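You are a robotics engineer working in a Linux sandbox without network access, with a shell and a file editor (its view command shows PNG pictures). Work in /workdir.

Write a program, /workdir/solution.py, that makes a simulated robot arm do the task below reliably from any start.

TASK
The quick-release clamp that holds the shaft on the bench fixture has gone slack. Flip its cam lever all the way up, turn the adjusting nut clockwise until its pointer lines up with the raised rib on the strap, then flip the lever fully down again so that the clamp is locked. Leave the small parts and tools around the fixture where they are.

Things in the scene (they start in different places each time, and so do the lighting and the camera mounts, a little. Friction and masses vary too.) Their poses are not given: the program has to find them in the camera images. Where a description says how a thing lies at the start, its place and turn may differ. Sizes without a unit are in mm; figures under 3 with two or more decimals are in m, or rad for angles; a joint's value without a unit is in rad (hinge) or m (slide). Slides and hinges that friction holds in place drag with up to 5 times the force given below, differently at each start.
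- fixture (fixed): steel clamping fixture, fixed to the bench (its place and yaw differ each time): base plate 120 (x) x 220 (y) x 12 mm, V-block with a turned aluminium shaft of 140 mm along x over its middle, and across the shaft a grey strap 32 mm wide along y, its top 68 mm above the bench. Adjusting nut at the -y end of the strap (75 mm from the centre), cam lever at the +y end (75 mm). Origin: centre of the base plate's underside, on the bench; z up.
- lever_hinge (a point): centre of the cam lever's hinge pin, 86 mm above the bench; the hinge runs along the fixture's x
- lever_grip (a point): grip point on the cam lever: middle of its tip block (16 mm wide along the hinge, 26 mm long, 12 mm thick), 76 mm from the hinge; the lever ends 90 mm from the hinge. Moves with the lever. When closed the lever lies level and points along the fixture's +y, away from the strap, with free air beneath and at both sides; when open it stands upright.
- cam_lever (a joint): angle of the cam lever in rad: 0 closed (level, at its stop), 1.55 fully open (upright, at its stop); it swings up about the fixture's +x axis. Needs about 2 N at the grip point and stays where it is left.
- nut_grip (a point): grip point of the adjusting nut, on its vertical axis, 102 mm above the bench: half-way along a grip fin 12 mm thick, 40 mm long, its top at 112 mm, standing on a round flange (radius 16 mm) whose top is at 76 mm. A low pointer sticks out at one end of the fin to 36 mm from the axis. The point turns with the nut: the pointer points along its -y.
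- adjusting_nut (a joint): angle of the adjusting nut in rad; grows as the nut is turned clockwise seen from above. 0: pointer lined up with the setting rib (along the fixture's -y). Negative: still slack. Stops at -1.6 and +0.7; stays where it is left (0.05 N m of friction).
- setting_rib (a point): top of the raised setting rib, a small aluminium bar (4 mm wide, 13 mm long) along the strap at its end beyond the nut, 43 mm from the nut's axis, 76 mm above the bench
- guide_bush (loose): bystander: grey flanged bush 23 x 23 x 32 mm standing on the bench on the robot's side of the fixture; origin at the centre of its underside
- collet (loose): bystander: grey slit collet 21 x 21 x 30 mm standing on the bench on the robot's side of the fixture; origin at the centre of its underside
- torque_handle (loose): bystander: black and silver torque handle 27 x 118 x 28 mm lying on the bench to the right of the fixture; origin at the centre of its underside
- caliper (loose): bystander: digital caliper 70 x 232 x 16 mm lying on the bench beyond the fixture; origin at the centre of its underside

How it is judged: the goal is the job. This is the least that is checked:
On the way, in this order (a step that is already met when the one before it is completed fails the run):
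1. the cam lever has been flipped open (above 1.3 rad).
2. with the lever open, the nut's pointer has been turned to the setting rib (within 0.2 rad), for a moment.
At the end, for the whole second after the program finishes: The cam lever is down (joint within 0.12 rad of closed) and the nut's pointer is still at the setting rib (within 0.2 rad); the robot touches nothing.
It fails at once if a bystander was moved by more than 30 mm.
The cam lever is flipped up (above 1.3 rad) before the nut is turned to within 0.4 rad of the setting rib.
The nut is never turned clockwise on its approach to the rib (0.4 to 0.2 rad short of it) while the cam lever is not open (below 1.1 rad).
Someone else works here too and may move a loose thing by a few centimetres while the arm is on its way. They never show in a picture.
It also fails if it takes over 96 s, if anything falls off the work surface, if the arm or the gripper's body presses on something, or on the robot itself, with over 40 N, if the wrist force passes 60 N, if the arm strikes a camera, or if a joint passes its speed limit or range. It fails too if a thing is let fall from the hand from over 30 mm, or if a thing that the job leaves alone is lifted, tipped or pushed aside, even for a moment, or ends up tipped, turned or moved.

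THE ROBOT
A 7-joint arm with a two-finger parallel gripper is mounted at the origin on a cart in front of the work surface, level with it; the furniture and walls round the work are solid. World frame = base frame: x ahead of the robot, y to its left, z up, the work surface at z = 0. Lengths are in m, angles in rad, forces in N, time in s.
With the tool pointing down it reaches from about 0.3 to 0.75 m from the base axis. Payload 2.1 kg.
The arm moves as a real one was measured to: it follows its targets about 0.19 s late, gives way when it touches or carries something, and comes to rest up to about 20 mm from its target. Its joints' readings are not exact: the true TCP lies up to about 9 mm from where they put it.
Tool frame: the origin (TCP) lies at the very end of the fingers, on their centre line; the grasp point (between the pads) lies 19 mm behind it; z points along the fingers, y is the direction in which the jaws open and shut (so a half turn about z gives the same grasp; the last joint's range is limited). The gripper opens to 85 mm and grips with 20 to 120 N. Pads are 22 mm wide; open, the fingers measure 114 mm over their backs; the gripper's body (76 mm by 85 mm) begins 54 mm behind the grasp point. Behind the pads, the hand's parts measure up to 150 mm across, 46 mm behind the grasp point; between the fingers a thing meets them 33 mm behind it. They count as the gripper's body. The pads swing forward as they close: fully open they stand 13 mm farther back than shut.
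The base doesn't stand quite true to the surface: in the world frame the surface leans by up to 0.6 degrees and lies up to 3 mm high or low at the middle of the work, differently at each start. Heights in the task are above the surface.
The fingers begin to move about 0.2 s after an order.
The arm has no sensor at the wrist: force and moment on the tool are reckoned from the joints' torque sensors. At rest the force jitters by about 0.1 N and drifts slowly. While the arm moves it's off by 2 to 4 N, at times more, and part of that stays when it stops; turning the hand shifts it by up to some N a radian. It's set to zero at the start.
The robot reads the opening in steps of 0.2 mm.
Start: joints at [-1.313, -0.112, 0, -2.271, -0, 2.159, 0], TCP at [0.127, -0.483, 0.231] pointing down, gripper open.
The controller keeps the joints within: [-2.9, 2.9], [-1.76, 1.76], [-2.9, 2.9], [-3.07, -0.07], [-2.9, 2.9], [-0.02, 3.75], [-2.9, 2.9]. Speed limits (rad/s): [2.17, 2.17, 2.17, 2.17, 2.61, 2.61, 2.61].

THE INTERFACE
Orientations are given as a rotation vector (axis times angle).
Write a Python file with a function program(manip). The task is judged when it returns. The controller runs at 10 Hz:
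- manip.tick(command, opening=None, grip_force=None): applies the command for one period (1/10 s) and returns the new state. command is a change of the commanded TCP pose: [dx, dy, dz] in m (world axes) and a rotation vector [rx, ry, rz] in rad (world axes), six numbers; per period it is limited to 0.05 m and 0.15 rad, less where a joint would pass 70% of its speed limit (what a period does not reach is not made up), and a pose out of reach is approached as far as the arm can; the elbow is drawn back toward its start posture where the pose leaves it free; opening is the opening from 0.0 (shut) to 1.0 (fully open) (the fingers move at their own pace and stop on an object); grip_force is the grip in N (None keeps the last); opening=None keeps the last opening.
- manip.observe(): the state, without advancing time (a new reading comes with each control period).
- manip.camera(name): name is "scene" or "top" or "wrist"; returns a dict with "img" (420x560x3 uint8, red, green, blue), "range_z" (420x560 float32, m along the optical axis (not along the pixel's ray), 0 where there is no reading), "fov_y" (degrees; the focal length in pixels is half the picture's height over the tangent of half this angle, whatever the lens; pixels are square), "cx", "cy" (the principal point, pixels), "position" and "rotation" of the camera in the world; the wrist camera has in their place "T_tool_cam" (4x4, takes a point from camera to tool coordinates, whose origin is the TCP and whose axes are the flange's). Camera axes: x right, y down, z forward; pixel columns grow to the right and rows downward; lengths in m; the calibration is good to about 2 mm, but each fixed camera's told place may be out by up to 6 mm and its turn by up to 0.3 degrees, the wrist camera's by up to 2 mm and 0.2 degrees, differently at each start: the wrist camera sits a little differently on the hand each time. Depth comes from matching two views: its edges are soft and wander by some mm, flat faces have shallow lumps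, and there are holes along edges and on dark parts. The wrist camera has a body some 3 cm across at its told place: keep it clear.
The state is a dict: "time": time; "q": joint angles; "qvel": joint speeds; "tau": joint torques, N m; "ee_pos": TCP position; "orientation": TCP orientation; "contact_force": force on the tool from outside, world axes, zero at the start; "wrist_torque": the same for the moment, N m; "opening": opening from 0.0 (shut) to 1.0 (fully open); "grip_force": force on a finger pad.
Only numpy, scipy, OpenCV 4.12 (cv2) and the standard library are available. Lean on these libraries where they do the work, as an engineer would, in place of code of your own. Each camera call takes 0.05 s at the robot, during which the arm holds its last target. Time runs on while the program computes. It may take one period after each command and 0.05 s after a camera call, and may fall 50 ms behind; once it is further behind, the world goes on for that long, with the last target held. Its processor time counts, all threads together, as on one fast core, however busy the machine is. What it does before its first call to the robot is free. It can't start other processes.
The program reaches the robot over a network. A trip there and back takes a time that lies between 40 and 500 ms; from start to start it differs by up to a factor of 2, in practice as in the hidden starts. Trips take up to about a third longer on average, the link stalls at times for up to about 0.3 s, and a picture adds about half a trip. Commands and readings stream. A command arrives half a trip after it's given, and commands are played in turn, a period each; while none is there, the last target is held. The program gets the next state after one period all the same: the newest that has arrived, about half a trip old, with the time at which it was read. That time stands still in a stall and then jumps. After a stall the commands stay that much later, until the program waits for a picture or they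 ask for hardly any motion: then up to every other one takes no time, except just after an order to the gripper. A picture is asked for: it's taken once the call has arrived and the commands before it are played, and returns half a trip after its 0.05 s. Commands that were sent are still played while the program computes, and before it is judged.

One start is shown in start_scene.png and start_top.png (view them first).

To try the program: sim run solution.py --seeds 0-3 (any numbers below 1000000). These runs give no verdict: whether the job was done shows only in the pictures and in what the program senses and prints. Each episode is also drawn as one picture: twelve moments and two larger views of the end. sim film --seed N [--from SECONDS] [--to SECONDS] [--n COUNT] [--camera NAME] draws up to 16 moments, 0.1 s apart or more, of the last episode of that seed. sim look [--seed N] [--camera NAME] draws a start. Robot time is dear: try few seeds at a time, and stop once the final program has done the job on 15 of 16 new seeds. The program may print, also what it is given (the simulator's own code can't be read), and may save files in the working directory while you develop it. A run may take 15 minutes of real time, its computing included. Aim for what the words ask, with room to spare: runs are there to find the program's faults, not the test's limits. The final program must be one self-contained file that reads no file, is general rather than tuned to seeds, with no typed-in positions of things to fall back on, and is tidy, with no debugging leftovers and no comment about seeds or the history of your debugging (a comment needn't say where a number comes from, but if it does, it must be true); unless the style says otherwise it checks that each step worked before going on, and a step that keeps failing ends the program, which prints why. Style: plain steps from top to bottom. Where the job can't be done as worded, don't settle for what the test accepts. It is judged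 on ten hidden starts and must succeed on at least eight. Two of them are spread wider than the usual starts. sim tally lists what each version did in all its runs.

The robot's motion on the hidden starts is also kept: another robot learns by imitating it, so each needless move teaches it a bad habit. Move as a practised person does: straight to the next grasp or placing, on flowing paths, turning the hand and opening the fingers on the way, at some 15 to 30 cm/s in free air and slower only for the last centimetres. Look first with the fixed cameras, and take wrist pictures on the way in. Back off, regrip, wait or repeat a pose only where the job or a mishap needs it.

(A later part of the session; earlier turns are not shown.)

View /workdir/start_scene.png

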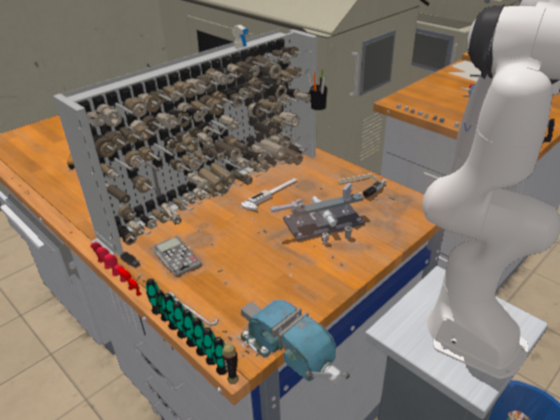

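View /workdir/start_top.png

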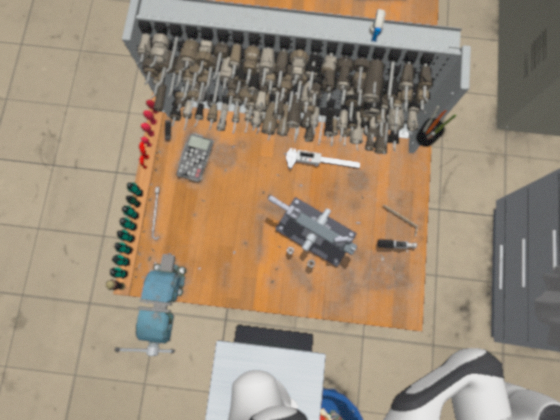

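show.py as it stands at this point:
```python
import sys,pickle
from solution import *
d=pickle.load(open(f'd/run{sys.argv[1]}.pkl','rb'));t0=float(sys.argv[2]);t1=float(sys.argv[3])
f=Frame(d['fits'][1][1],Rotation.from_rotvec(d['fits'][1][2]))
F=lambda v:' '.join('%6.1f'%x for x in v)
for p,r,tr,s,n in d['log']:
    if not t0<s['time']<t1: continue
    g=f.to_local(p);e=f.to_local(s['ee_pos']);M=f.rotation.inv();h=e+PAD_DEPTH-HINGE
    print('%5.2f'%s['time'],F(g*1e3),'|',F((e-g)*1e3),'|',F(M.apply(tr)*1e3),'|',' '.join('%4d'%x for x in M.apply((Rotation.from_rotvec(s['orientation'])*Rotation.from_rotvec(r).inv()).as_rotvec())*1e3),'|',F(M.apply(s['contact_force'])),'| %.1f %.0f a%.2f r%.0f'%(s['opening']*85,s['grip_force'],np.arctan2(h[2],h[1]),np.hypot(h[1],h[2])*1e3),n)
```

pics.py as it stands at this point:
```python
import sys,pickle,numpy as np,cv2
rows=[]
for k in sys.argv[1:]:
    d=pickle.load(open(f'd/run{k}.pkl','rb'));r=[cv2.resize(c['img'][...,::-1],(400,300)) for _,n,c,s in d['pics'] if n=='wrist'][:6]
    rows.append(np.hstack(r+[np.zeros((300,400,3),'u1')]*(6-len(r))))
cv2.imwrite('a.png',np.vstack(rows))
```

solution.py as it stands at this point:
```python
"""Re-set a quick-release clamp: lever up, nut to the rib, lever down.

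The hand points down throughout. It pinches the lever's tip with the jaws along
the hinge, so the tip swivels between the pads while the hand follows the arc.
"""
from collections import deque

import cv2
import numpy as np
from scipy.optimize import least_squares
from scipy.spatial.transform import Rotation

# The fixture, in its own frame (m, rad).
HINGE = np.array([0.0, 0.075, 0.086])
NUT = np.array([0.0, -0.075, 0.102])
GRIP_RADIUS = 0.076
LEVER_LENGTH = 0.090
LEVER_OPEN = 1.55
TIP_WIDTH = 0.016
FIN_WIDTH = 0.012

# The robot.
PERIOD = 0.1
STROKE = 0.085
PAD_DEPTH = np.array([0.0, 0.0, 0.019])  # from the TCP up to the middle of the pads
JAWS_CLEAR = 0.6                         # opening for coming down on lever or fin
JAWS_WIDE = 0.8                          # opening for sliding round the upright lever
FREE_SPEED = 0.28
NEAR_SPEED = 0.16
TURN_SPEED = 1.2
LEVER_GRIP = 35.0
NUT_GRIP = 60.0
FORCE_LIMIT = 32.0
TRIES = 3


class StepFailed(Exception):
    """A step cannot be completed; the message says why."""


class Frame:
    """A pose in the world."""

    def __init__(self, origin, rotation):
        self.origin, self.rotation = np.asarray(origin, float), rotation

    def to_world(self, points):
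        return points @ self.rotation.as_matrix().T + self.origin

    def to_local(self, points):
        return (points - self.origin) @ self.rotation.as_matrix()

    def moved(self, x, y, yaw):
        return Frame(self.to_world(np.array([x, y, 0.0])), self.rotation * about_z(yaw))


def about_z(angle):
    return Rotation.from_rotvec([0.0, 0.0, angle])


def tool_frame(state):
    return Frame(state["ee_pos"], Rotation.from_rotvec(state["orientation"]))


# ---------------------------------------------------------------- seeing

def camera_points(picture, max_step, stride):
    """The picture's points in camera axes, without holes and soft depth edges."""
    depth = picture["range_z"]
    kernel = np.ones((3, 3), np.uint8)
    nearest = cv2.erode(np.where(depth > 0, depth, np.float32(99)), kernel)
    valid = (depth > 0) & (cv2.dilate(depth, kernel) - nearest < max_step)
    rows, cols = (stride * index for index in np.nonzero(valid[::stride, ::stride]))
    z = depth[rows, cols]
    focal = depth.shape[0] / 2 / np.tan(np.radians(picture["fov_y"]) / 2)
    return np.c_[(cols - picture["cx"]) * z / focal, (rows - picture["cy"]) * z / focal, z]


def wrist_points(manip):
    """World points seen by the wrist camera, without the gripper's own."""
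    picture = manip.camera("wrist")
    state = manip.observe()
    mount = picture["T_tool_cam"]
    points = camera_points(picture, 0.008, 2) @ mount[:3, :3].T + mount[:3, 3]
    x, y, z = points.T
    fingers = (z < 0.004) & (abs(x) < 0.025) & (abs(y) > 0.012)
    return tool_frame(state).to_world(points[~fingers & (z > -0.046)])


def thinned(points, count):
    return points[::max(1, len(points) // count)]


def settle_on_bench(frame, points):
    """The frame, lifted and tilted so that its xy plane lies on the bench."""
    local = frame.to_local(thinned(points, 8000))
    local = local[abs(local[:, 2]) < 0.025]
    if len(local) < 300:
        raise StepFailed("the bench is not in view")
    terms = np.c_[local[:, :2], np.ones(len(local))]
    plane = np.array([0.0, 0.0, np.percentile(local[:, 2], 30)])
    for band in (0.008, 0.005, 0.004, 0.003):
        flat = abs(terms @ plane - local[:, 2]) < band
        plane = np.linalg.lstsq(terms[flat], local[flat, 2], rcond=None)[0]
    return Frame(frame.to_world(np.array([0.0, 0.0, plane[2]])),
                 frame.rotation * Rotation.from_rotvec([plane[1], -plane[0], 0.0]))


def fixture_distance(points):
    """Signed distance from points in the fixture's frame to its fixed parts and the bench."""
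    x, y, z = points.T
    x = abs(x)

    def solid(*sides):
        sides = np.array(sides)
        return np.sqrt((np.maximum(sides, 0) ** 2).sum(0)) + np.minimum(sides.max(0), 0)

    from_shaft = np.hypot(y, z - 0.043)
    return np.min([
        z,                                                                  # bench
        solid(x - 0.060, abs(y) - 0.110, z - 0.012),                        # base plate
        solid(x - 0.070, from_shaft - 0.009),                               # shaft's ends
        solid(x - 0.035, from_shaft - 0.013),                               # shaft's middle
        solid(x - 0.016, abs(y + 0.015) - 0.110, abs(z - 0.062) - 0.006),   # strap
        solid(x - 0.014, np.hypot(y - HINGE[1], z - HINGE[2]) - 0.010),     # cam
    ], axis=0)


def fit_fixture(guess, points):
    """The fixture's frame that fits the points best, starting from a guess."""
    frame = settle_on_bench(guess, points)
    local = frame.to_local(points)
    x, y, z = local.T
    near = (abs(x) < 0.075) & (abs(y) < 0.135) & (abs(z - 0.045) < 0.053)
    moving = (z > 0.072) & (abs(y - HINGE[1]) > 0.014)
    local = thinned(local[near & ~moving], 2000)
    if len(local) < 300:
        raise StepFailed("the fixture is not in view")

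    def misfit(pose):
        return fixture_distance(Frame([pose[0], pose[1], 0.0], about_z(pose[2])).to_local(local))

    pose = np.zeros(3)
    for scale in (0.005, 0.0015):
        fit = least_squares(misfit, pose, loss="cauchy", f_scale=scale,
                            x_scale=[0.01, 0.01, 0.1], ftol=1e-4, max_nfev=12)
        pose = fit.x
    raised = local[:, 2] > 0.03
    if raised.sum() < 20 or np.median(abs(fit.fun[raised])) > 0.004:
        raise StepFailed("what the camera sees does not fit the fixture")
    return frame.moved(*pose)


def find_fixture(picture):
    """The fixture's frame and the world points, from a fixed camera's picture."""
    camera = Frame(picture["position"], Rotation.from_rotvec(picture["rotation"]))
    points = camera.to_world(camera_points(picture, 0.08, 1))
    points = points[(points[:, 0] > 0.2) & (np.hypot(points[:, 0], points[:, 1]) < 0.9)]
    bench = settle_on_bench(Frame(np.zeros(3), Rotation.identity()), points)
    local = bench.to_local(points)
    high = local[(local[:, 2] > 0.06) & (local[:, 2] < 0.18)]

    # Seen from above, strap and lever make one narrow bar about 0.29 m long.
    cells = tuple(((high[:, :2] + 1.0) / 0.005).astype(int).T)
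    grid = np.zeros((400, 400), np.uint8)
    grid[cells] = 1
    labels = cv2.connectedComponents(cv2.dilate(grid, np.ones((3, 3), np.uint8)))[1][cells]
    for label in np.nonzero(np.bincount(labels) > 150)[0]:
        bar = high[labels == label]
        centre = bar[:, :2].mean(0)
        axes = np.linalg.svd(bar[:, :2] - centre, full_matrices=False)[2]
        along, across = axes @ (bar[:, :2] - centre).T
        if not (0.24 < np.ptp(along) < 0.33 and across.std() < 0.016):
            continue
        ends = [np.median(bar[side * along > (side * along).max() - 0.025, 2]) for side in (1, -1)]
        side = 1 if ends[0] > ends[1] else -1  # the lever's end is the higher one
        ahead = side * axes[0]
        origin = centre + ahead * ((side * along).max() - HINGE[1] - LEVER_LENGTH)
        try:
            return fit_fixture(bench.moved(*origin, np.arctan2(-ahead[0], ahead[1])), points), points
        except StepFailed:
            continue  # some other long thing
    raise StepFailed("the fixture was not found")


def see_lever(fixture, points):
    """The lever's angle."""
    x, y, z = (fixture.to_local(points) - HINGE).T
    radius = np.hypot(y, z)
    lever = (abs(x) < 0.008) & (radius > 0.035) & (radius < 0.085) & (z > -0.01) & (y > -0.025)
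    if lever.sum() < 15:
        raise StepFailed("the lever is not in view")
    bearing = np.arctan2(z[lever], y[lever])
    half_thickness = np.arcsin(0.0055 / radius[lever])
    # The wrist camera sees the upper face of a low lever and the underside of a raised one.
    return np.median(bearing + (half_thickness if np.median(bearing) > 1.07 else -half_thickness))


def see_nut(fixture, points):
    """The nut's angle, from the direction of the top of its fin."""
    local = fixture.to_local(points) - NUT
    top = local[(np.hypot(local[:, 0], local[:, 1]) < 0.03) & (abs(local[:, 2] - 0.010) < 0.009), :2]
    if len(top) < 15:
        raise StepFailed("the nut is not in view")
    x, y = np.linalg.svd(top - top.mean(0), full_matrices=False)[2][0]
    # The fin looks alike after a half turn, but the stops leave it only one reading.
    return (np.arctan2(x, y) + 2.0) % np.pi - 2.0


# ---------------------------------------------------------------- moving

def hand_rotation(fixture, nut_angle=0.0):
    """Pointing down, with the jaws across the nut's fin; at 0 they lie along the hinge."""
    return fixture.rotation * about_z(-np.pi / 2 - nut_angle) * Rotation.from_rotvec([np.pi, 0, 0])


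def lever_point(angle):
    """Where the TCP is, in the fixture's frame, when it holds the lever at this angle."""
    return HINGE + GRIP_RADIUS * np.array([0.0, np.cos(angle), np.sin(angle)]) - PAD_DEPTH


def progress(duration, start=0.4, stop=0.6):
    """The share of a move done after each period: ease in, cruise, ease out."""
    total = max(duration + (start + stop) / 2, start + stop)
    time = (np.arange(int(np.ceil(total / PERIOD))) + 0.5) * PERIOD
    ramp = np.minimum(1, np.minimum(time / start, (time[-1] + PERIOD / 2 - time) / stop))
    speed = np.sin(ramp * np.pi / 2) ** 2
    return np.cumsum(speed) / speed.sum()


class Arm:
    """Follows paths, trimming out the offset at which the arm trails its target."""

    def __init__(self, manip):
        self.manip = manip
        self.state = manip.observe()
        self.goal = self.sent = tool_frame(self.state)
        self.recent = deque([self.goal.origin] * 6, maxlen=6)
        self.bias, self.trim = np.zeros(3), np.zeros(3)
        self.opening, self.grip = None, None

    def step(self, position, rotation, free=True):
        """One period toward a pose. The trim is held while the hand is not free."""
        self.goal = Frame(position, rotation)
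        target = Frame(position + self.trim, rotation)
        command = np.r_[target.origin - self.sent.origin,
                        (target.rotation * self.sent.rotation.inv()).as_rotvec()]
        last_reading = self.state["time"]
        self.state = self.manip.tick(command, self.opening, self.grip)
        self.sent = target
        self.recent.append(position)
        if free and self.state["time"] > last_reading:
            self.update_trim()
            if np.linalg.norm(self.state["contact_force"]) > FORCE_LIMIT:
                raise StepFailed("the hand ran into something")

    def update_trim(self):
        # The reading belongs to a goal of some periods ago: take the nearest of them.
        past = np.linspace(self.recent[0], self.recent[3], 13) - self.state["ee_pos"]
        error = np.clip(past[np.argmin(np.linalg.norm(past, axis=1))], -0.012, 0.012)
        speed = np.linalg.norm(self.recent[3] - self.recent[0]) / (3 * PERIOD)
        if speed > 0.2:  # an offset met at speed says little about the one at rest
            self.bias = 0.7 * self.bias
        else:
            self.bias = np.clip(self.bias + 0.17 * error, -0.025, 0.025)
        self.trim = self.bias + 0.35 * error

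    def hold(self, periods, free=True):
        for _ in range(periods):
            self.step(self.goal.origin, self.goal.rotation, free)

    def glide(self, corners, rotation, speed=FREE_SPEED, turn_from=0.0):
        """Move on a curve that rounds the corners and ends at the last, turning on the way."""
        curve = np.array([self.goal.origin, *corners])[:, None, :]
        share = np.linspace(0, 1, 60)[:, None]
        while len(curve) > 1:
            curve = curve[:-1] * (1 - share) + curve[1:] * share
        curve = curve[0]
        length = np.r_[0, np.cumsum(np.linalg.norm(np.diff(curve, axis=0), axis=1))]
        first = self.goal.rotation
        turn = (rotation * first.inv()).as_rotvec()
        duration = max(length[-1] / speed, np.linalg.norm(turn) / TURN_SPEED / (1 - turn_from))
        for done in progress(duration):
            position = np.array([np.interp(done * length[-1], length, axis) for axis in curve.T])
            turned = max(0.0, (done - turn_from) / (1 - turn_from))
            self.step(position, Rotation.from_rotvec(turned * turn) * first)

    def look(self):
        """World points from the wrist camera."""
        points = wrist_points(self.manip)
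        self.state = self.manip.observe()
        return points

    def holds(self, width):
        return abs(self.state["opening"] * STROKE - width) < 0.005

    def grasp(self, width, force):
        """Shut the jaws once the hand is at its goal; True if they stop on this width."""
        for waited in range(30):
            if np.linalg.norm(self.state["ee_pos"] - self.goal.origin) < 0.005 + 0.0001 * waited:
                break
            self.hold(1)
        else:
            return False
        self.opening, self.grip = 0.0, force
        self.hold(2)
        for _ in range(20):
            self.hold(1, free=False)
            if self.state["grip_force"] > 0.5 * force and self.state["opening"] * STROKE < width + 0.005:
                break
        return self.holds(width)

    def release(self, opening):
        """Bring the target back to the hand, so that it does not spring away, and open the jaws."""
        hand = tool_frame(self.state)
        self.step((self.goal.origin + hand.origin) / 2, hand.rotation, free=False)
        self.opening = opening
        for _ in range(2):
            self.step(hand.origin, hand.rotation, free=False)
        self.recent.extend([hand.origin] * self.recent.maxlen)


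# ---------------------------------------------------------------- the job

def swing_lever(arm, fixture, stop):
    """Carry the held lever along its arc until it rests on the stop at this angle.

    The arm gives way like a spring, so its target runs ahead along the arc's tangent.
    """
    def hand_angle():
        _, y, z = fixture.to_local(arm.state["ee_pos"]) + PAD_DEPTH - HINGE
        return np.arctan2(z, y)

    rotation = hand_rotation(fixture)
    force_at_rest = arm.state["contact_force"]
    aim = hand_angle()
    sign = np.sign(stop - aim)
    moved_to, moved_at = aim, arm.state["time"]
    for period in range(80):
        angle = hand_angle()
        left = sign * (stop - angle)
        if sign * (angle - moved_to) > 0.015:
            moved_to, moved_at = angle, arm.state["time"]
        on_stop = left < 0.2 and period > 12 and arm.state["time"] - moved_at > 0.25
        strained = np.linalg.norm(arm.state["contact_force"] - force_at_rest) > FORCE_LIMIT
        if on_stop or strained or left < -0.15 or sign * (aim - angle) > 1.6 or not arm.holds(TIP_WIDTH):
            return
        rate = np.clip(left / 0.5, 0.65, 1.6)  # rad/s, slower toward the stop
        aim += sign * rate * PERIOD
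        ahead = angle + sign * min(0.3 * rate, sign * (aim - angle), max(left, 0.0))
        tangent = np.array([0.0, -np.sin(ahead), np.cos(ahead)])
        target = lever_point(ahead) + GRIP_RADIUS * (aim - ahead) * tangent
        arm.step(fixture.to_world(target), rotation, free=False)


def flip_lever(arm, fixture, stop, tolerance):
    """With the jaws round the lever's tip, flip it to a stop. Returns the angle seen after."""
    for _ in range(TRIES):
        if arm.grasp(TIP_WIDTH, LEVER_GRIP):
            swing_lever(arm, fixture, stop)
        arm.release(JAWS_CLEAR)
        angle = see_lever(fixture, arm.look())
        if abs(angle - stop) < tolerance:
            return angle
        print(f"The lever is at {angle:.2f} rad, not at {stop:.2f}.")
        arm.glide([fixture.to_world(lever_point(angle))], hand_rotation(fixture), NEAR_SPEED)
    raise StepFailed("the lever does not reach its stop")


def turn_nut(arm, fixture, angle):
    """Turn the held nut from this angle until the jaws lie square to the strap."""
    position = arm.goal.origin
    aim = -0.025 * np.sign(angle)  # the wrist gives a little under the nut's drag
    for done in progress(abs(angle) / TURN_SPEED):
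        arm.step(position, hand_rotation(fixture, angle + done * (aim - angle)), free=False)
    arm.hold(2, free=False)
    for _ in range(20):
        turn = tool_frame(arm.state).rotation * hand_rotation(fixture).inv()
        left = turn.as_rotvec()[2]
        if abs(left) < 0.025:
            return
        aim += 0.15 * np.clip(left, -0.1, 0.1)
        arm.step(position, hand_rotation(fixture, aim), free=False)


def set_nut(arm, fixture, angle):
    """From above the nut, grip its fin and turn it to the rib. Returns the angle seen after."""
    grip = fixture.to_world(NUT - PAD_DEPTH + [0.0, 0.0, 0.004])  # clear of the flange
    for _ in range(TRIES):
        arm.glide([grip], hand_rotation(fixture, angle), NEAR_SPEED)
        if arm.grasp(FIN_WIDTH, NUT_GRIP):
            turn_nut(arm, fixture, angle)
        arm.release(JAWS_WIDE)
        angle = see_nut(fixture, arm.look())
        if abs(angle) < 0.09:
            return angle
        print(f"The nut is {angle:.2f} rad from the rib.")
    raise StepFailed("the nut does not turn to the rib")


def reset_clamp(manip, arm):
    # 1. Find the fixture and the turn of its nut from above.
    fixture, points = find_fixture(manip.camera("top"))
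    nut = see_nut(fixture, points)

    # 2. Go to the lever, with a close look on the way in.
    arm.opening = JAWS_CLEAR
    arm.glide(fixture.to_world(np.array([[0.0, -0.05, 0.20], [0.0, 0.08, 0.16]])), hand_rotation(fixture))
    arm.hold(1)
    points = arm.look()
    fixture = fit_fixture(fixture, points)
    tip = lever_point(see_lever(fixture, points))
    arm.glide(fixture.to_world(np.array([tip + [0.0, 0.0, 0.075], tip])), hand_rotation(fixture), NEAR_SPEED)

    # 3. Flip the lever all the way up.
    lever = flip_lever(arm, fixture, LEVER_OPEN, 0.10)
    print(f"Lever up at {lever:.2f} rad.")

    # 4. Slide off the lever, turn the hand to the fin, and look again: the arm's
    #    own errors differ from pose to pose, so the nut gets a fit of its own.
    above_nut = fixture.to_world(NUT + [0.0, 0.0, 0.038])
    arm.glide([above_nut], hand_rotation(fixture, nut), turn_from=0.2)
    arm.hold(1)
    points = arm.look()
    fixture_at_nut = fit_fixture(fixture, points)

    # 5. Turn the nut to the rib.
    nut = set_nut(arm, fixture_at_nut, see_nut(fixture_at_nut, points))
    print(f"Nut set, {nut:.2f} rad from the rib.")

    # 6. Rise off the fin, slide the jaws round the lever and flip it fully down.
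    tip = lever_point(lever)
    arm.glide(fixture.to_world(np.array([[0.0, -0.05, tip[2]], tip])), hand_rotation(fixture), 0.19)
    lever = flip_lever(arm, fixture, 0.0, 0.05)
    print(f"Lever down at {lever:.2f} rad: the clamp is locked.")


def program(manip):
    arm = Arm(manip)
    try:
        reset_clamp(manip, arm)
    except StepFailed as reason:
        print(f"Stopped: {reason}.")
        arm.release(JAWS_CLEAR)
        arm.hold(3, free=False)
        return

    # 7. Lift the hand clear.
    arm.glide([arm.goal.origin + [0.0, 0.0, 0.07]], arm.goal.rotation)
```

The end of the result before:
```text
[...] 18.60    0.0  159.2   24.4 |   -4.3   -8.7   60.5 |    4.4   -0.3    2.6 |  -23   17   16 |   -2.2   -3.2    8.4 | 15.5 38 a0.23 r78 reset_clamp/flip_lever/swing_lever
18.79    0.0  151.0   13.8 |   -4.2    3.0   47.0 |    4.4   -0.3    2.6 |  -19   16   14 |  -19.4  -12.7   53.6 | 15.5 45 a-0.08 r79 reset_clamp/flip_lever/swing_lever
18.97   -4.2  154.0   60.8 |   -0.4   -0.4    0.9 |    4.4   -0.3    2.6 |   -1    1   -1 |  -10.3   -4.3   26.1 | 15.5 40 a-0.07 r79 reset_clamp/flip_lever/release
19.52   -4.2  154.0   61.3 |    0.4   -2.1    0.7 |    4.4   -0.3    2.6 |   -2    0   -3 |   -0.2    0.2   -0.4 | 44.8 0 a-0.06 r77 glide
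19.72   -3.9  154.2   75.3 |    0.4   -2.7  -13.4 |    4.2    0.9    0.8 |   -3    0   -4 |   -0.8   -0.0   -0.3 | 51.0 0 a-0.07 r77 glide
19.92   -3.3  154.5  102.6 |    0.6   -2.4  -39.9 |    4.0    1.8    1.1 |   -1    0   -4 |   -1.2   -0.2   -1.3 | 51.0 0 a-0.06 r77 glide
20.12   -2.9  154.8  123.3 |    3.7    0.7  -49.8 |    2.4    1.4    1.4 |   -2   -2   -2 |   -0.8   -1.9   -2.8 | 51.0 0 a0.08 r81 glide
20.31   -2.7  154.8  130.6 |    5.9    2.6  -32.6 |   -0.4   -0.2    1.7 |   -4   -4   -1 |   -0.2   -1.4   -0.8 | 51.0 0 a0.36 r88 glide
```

```bash
cd /workdir; python3 - <<'E'
s=open('solution.py').read()
s=s.replace("rate = np.clip(left / 0.5, 0.65, 1.6)  # rad/s, slower toward the stop","rate = np.clip((left - 0.5) / 0.55, 0.42, 1.6)  # rad/s, slow well ahead of the stop")
s=s.replace('left < 0.2 and period > 12 and arm.state["time"] - moved_at > 0.25','left < 0.15 and period > 12 and arm.state["time"] - moved_at > 0.25')
open('solution.py','w').write(s)
E
cat solution.py hook.py > dev.py; sim run dev.py --seeds 2-5; for i in 3 4 5 6; do echo; python3 show.py $i 3.2 100 | grep -E 'swing' | awk '{printf "%s(%s) ", $(NF-2), int(sqrt($(NF-7)^2+$(NF-6)^2))}'; done
```

```text
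seed 2: ran (23.37 s, 0.08 s of it while the program computed)
  peaks (forces smoothed over 0.04 s; joint_speed as a share of its limit): {'wrist_N': 28.22, 'joint_speed': 0.53}
  printed:
    Lever up at 1.54 rad.
    Nut set, 0.01 rad from the rib.
    Lever down at 0.02 rad: the clamp is locked.
    log 5
seed 3: ran (23.16 s, 0.07 s of it while the program computed)
  peaks (forces smoothed over 0.04 s; joint_speed as a share of its limit): {'wrist_N': 21.35, 'joint_speed': 0.49}
  printed:
    Lever up at 1.53 rad.
    Nut set, 0.02 rad from the rib.
    Lever down at 0.00 rad: the clamp is locked.
    log 3
seed 4: ran (22.67 s)
  peaks (forces smoothed over 0.04 s; joint_speed as a share of its limit): {'wrist_N': 23.07, 'joint_speed': 0.49}
  printed:
    Lever up at 1.54 rad.
    Nut set, -0.00 rad from the rib.
    Lever down at 0.00 rad: the clamp is locked.
    log 4
seed 5: ran (23.47 s, 0.07 s of it while the program computed)
  peaks (forces smoothed over 0.04 s; joint_speed as a share of its limit): {'wrist_N': 23.07, 'joint_speed': 0.53}
  printed:
    Lever up at 1.53 rad.
    Nut set, -0.01 rad from the rib.
    Lever down at 0.00 rad: the clamp is locked.
    log 6
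seed 2 drawn, picture: /workdir/pics/film_15_2.png
seed 3 drawn, picture: /workdir/pics/film_15_3.png
seed 4 drawn, picture: /workdir/pics/film_15_4.png
seed 5 drawn, picture: /workdir/pics/film_15_5.png
4 run

a-0.04(1) a-0.04(1) a-0.04(1) a-0.03(5) a-0.01(9) a0.04(10) a0.14(11) a0.27(12) a0.44(11) a0.61(13) a0.77(13) a0.90(14) a1.04(14) a1.12(13) a1.18(12) a1.22(11) a1.26(11) a1.29(11) a1.32(11) a1.35(11) a1.38(11) a1.42(10) a1.46(10) a1.50(11) a1.53(12) a1.56(13) a1.60(17) a1.60(15) a1.60(17) a1.60(18) a1.55(1) a1.55(1) a1.54(3) a1.52(8) a1.49(11) a1.41(10) a1.28(11) a1.11(8) a0.95(7) a0.79(8) a0.66(7) a0.50(7) a0.38(8) a0.30(7) a0.22(8) a0.17(8) a0.13(8) a0.08(7) a0.04(6) a-0.01(7) a-0.05(9) a-0.06(16) a-0.06(16) a-0.06(16) 
a-0.02(1) a-0.02(1) a-0.02(1) a-0.02(1) a-0.01(0) a0.01(4) a0.05(8) a0.12(9) a0.24(9) a0.39(9) a0.58(10) a0.77(12) a0.94(13) a1.06(15) a1.18(16) a1.27(16) a1.33(15) a1.38(14) a1.42(14) a1.46(14) a1.50(15) a1.54(15) a1.58(15) a1.62(14) a1.64(15) a1.64(16) a1.64(17) a1.65(18) a1.57(1) a1.57(1) a1.56(1) a1.56(4) a1.53(7) a1.48(7) a1.40(7) a1.24(9) a1.08(8) a0.92(8) a0.76(8) a0.63(8) a0.48(8) a0.38(7) a0.29(8) a0.23(7) a0.18(8) a0.13(9) a0.08(9) a0.03(9) a-0.02(8) a-0.03(16) a-0.03(15) a-0.03(16) 
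a-0.02(3) a-0.03(2) a-0.03(3) a-0.02(6) a-0.00(10) a0.05(10) a0.15(10) a0.28(9) a0.45(10) a0.62(11) a0.78(11) a0.91(11) a1.04(11) a1.13(11) a1.19(11) a1.24(10) a1.28(9) a1.32(9) a1.35(8) a1.39(8) a1.43(8) a1.47(8) a1.51(8) a1.55(7) a1.58(9) a1.58(11) a1.58(13) a1.58(13) a1.55(1) a1.55(1) a1.55(1) a1.55(4) a1.53(8) a1.50(12) a1.42(11) a1.28(11) a1.14(10) a1.12(10) a0.79(9) a0.64(10) a0.47(9) a0.35(9) a0.24(10) a0.13(9) a0.04(9) a-0.02(8) a-0.05(14) a-0.05(16) a-0.05(18) a-0.05(20) 
a-0.04(1) a-0.04(0) a-0.04(0) a-0.03(4) a0.00(8) a0.08(9) a0.19(10) a0.34(9) a0.51(9) a0.66(10) a0.83(11) a0.97(10) a1.08(10) a1.15(9) a1.21(9) a1.25(10) a1.29(9) a1.33(8) a1.38(9) a1.42(8) a1.46(9) a1.51(10) a1.54(10) a1.60(10) a1.60(13) a1.60(14) a1.60(15) a1.52(2) a1.52(2) a1.52(3) a1.51(7) a1.48(9) a1.38(10) a1.25(9) a1.10(8) a0.95(8) a0.78(8) a0.62(7) a0.49(7) a0.35(5) a0.26(7) a0.19(7) a0.13(8) a0.09(8) a0.05(8) a0.01(7) a-0.03(6) a-0.07(7) a-0.08(16) a-0.08(16) a-0.08(17)
```

```bash
cd /workdir; cat > t4.py <<'E'
from solution import *
import pickle,sys
np.set_printoptions(precision=3,suppress=True,linewidth=200)
for i in range(6):
    d=pickle.load(open(f'd/cap{i}.pkl','rb'))
    for n in('top','scene'):
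        try:f,p=find_fixture(d[n]);print(n,f.origin,f.rotation.as_euler('xyz')[2].round(3),end=' ');print(see_nut(f,p))
        except StepFailed as e:print(n,e)
E
python3 t4.py
cat > st.py <<'E'
from solution import *
import pickle,sys
np.set_printoptions(precision=3,suppress=True,linewidth=220)
for i in sys.argv[1:]:
    d=pickle.load(open(f'd/run{i}.pkl','rb'));L=d['log'];fi=d['fits']
    f=Frame(fi[1][1],Rotation.from_rotvec(fi[1][2]));E=np.array([l[3]['ee_pos'] for l in L]);Q=np.array([l[3]['q'] for l in L]);P=f.to_local(E)
    k=d['pics'][4][0];seg=P[k:k+25];seg=seg[(seg[:,1]>.04)&(seg[:,1]<.09)]
    waits=[];c=0
    for l in L:
        if 'grasp' in l[4]:c+=1
        elif c:waits.append(c);c=0
    print(i,f.origin,'yaw %.2f'%f.rotation.as_euler('xyz')[2],'d01',((fi[1][1]-fi[0][1])*1e3).round(),'d12',((fi[2][1]-fi[1][1])*1e3).round(),'xmax %.3f q7 %.2f..%.2f'%(E[:,0].max(),Q[40:,6].min(),Q[:,6].max()),'lat %.0f'%(abs(seg[:,0]).max()*1e3),'qv',np.array([abs(p[3]['qvel']).max() for p in d['pics'][1:]]).round(2),waits,'Fmax %.0f'%max(np.linalg.norm(l[3]['contact_force']) for l in L if l[4].endswith('glide')))
E
python3 st.py 1 2 3 4 5 6; python3 pics.py 3 4 5 6
```

View /workdir/a.png

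```text
top [0.545 0.042 0.001] -0.302 -0.944804163981761
scene [ 0.537  0.048 -0.005] -0.307 -1.0152977140715715
top [ 0.61   0.067 -0.01 ] 0.148 -1.0571031520450533
scene [ 0.617  0.063 -0.005] 0.151 -0.9563582105526423
top [ 0.518 -0.007 -0.002] -0.183 -0.45415552322909924
scene [ 0.421  0.459 -0.001] 1.569 scene the nut is not in view
top [0.557 0.069 0.005] 0.259 -1.2129187209168393
scene [0.545 0.067 0.001] 0.252 -0.9958588959901846
top [ 0.465  0.029 -0.003] -0.166 -1.019395279013315
scene [ 0.472  0.029 -0.   ] -0.17 -0.9449248190127348
top [ 0.594 -0.014 -0.001] 0.078 -0.4930449763186704
scene [0.411 0.458 0.004] 1.568 1.1126531745510428
1 [0.549 0.037 0.   ] yaw -0.32 d01 [ 4. -5. -1.] d12 [-1. -0.  1.] xmax 0.599 q7 0.90..2.28 lat 7 qv [0.18 0.04 0.03 0.01 0.02] [11, 9, 11] Fmax 4
2 [0.622 0.057 0.003] yaw 0.15 d01 [ 12. -11.  13.] d12 [ 1. -2. -1.] xmax 0.638 q7 0.38..1.85 lat 3 qv [0.15 0.02 0.04 0.01 0.01] [11, 8, 8] Fmax 6
3 [ 0.525 -0.003  0.   ] yaw -0.19 d01 [6. 4. 2.] d12 [-2. -3.  0.] xmax 0.556 q7 1.05..2.13 lat 5 qv [0.19 0.05 0.01 0.01 0.03] [11, 9, 13] Fmax 5
4 [ 0.609 -0.017  0.006] yaw 0.08 d01 [15. -3.  7.] d12 [ 0. -1. -1.] xmax 0.622 q7 0.79..1.81 lat 4 qv [0.15 0.1  0.03 0.02 0.01] [11, 8, 11] Fmax 4
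5 [0.549 0.037 0.   ] yaw -0.32 d01 [ 4. -5. -1.] d12 [-1. -1.  1.] xmax 0.599 q7 0.89..2.28 lat 7 qv [0.18 0.04 0.04 0.01 0.03] [11, 9, 12] Fmax 4
6 [0.474 0.03  0.   ] yaw -0.18 d01 [9. 1. 3.] d12 [-2. -3.  0.] xmax 0.506 q7 0.57..2.18 lat 5 qv [0.23 0.04 0.04 0.02 0.02] [10, 9, 14] Fmax 4
```

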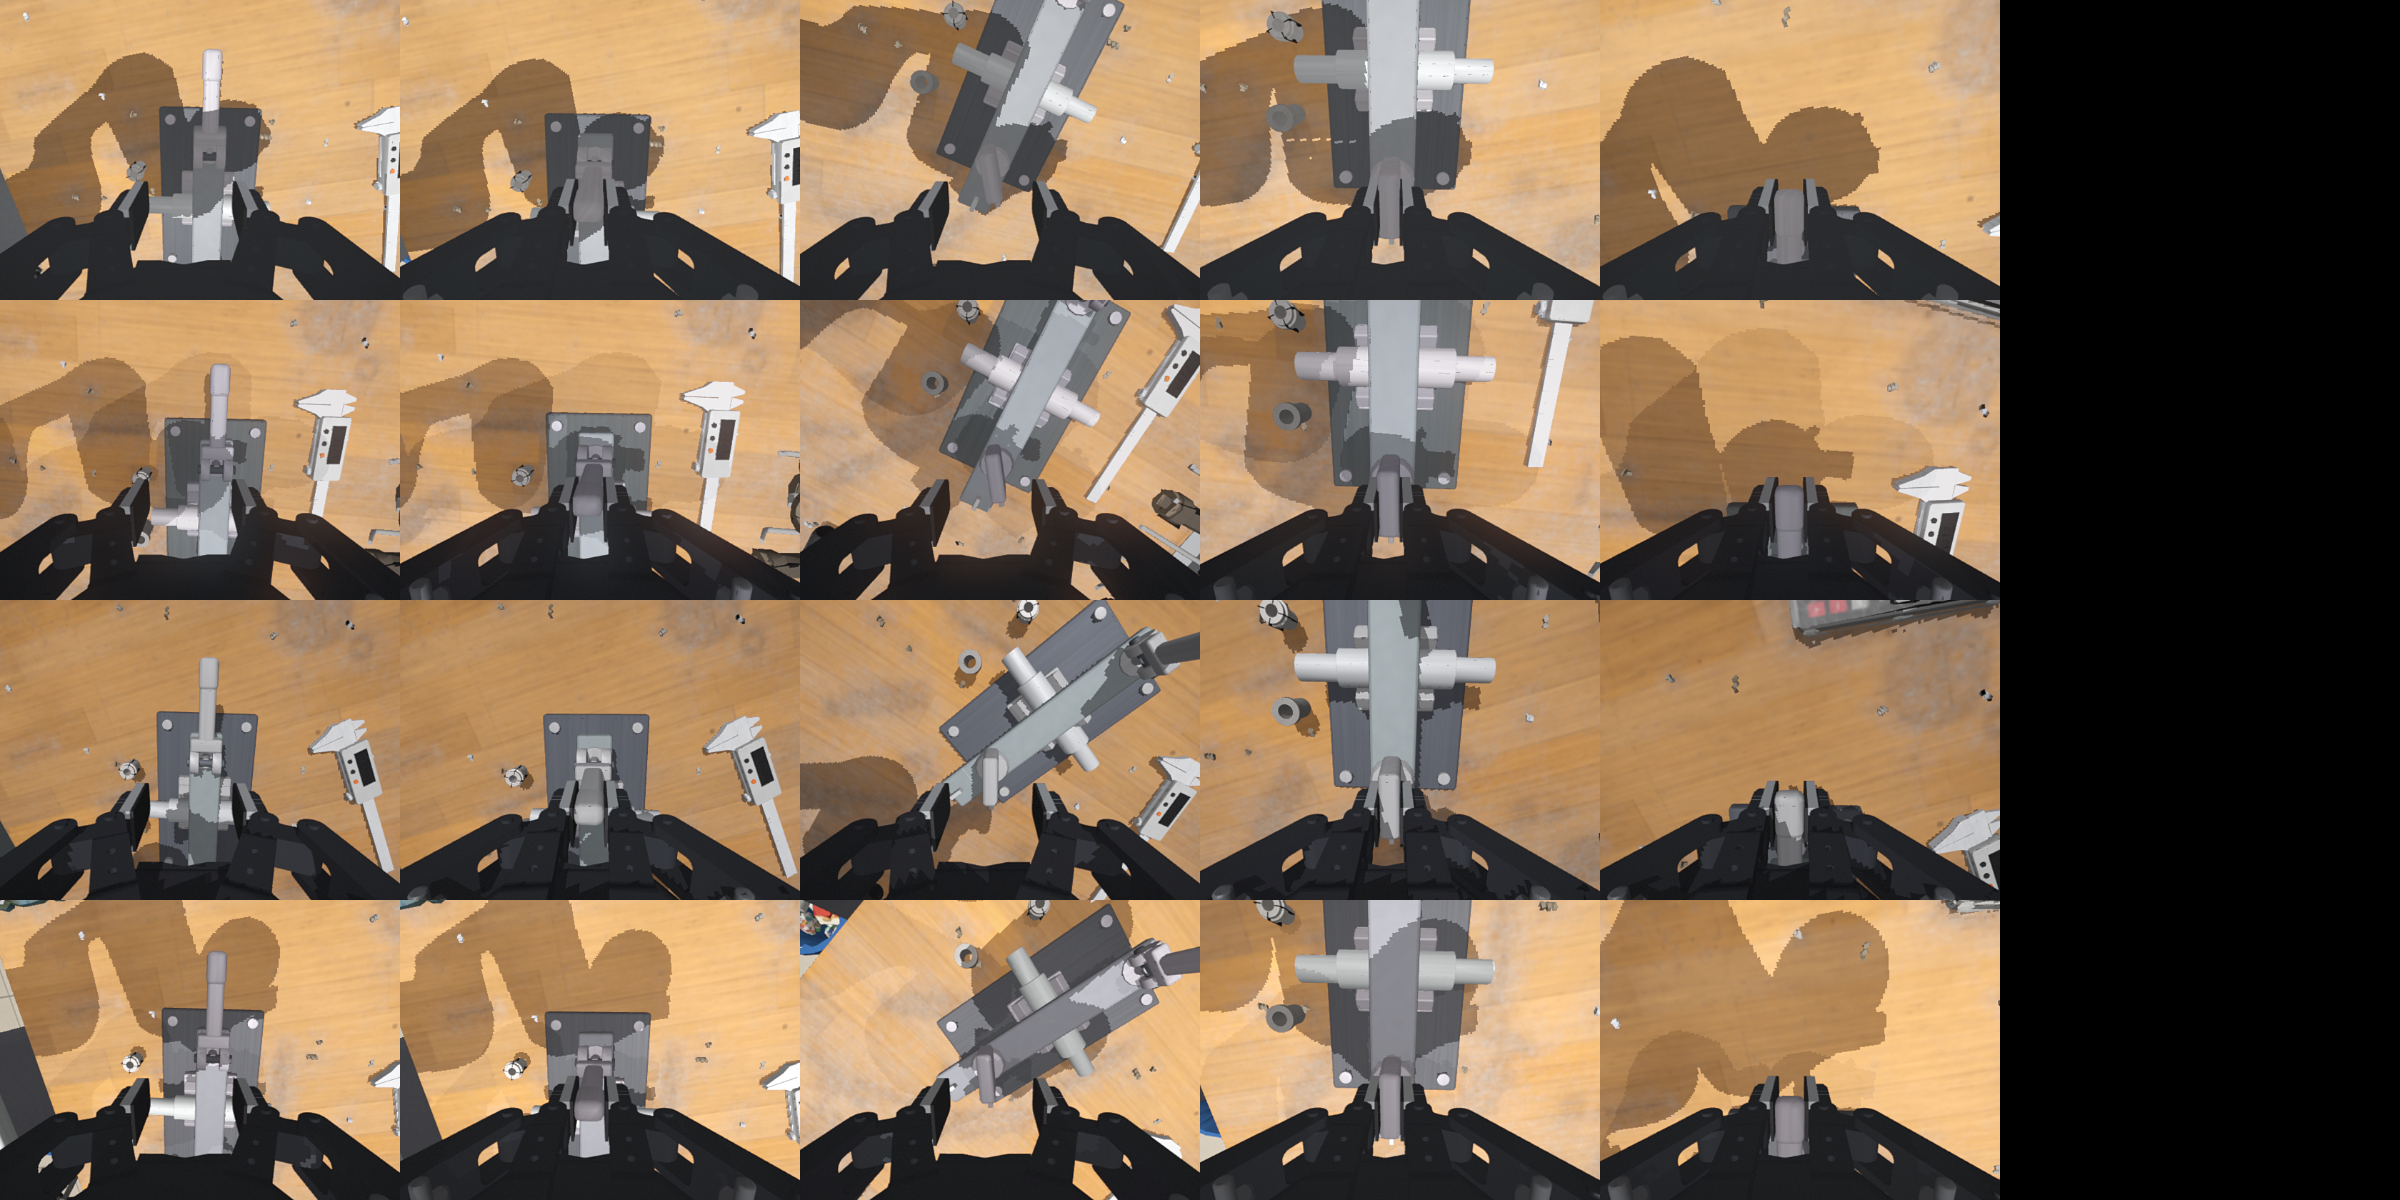

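```bash
cd /workdir; python3 - <<'E'
s=open('solution.py').read()
def rep(a,b):
    global s
    assert s.count(a)==1,a
    s=s.replace(a,b)
rep('''    raised = local[:, 2] > 0.03
    if raised.sum() < 20 or np.median(abs(fit.fun[raised])) > 0.004:
''','''    x, y, z = Frame([pose[0], pose[1], 0.0], about_z(pose[2])).to_local(local).T
    raised = abs(fit.fun[z > 0.03])
    plate = z[(abs(x) < 0.055) & (abs(y) < 0.105) & (z < 0.025)]
    if (min(len(raised), len(plate)) < 20 or np.median(raised) > 0.006
            or np.median(abs(plate - 0.012)) > 0.005):
''')
rep("local = local[abs(local[:, 2]) < 0.025]","local = local[abs(local[:, 2]) < 0.035]")
rep("(abs(y) > 0.012)","(abs(y) > 0.010)")
rep('''        for _ in range(2):
            self.step(hand.origin''','''        for _ in range(3):
            self.step(hand.origin''')
rep('''    def look(self):
        """World points from the wrist camera."""
        points = wrist_points(self.manip)
        self.state = self.manip.observe()
        return points
''','''    def look(self, measure, fixture):
        """Apply a measurement to a wrist picture, taking another if it fails."""
        for tries_left in reversed(range(TRIES)):
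            points = wrist_points(self.manip)
            self.state = self.manip.observe()
            try:
                if abs(self.state["qvel"]).max() > 0.4:
                    raise StepFailed("the arm is not still enough for a picture")
                return measure(fixture, points)
            except StepFailed:
                if not tries_left:
                    raise
                self.hold(2)
''')
rep("see_lever(fixture, arm.look())","arm.look(see_lever, fixture)")
rep("see_nut(fixture, arm.look())","arm.look(see_nut, fixture)")
rep('''# ---------------------------------------------------------------- moving
''','''def survey(manip):
    """The fixture's frame and the nut's rough angle, from the first fixed camera that shows them."""
    for name in ("top", "scene", "top"):
        try:
            fixture, points = find_fixture(manip.camera(name))
            return fixture, np.clip(see_nut(fixture, points), -1.6, 0.0)
        except StepFailed as reason:
            print(f"In the {name} camera, {reason}.")
    raise StepFailed("no fixed camera shows the fixture")


def fit_with_lever(guess, points):
    fixture = fit_fixture(guess, points)
    return fixture, see_lever(fixture, points)


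def fit_with_nut(guess, points):
    fixture = fit_fixture(guess, points)
    return fixture, see_nut(fixture, points)


# ---------------------------------------------------------------- moving
''')
rep('''    fixture, points = find_fixture(manip.camera("top"))
    nut = see_nut(fixture, points)
''','''    fixture, nut = survey(manip)
''')
rep("nut from above.","nut with the fixed cameras.")
rep('''    points = arm.look()
    fixture = fit_fixture(fixture, points)
    tip = lever_point(see_lever(fixture, points))
''','''    fixture, lever = arm.look(fit_with_lever, fixture)
    tip = lever_point(lever)
''')
rep('''    points = arm.look()
    fixture_at_nut = fit_fixture(fixture, points)
''','''    fixture_at_nut, nut = arm.look(fit_with_nut, fixture)
''')
rep("see_nut(fixture_at_nut, points))","nut)")
open('solution.py','w').write(s)
E
python3 t4.py
cat > fault.py <<'E'

_sw,_tn=swing_lever,turn_nut
_n={'s':0,'t':0}
def swing_lever(arm,fixture,stop):
    _n['s']+=1
    if _n['s'] in (1,3):
        class Cut(Exception):pass
        st=arm.step;k=[0]
        def step(*a,**kw):
            k[0]+=1
            if k[0]>(9 if _n['s']==1 else 8): raise Cut
            Arm.step(arm,*a,**kw)
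        arm.step=step
        try:_sw(arm,fixture,stop)
        except Cut:pass
        del arm.step;arm.hold(5,free=False)
    else:_sw(arm,fixture,stop)
def turn_nut(arm,fixture,angle):
    _n['t']+=1
    if _n['t']==1: _tn(arm,fixture.moved(0,0,.3),angle+.3)
    else:_tn(arm,fixture,angle)
E
cat solution.py fault.py > devf.py; sim run devf.py --seeds 6
```

```text
top [0.545 0.042 0.001] -0.302 -0.9448011548037343
scene [ 0.537  0.048 -0.005] -0.307 -1.015297714593253
top [ 0.61   0.067 -0.01 ] 0.148 -1.0570918889253027
scene [ 0.617  0.063 -0.005] 0.151 -0.9563582105526423
top [ 0.518 -0.007 -0.002] -0.183 -0.45415552386068114
scene [0.517 0.    0.001] -0.194 -0.6927004607727252
top [0.557 0.069 0.005] 0.259 -1.212776072157656
scene [0.545 0.067 0.001] 0.252 -0.9958615939463455
top [ 0.465  0.028 -0.003] -0.157 -1.010263077916912
scene [ 0.472  0.029 -0.   ] -0.17 -0.9449248195217947
top [ 0.594 -0.014 -0.001] 0.078 -0.4930449760637159
scene [ 0.6   -0.013  0.004] 0.058 scene the nut is not in view
seed 6: ran (10.24 s, 0.06 s of it while the program computed)
  peaks (forces smoothed over 0.04 s; joint_speed as a share of its limit): {'wrist_N': 9.59, 'joint_speed': 0.27}
  printed:
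    Stopped: the lever is not in view.
seed 6 drawn, picture: /workdir/pics/film_16_6.png
1 run
```

```bash
cd /workdir; python3 - <<'E'
s=open('solution.py').read()
s=s.replace("(radius < 0.085)","(radius < 0.097)")
s=s.replace('''    half_thickness = np.arcsin(0.0055 / radius[lever])
    # The wrist camera sees the upper face of a low lever and the underside of a raised one.
''','''    # The wrist camera sees the upper face of a low lever, the underside of a raised
    # one, and in between only the end face, which needs no allowance for thickness.
    half_thickness = np.where(radius[lever] < 0.086, 0.0055 / radius[lever], 0.0)
''')
open('solution.py','w').write(s)
E
cat solution.py fault.py > devf.py; sim run devf.py --seeds 6
```

```text
seed 6: ran (34.52 s)
  peaks (forces smoothed over 0.04 s; joint_speed as a share of its limit): {'wrist_N': 22.27, 'joint_speed': 0.49}
  printed:
    The lever is at 1.04 rad, not at 1.55.
    Lever up at 1.54 rad.
    The nut is -0.30 rad from the rib.
    Nut set, -0.01 rad from the rib.
    The lever is at 0.61 rad, not at 0.00.
    Lever down at 0.01 rad: the clamp is locked.
seed 6 drawn, picture: /workdir/pics/film_17_6.png
1 run
```

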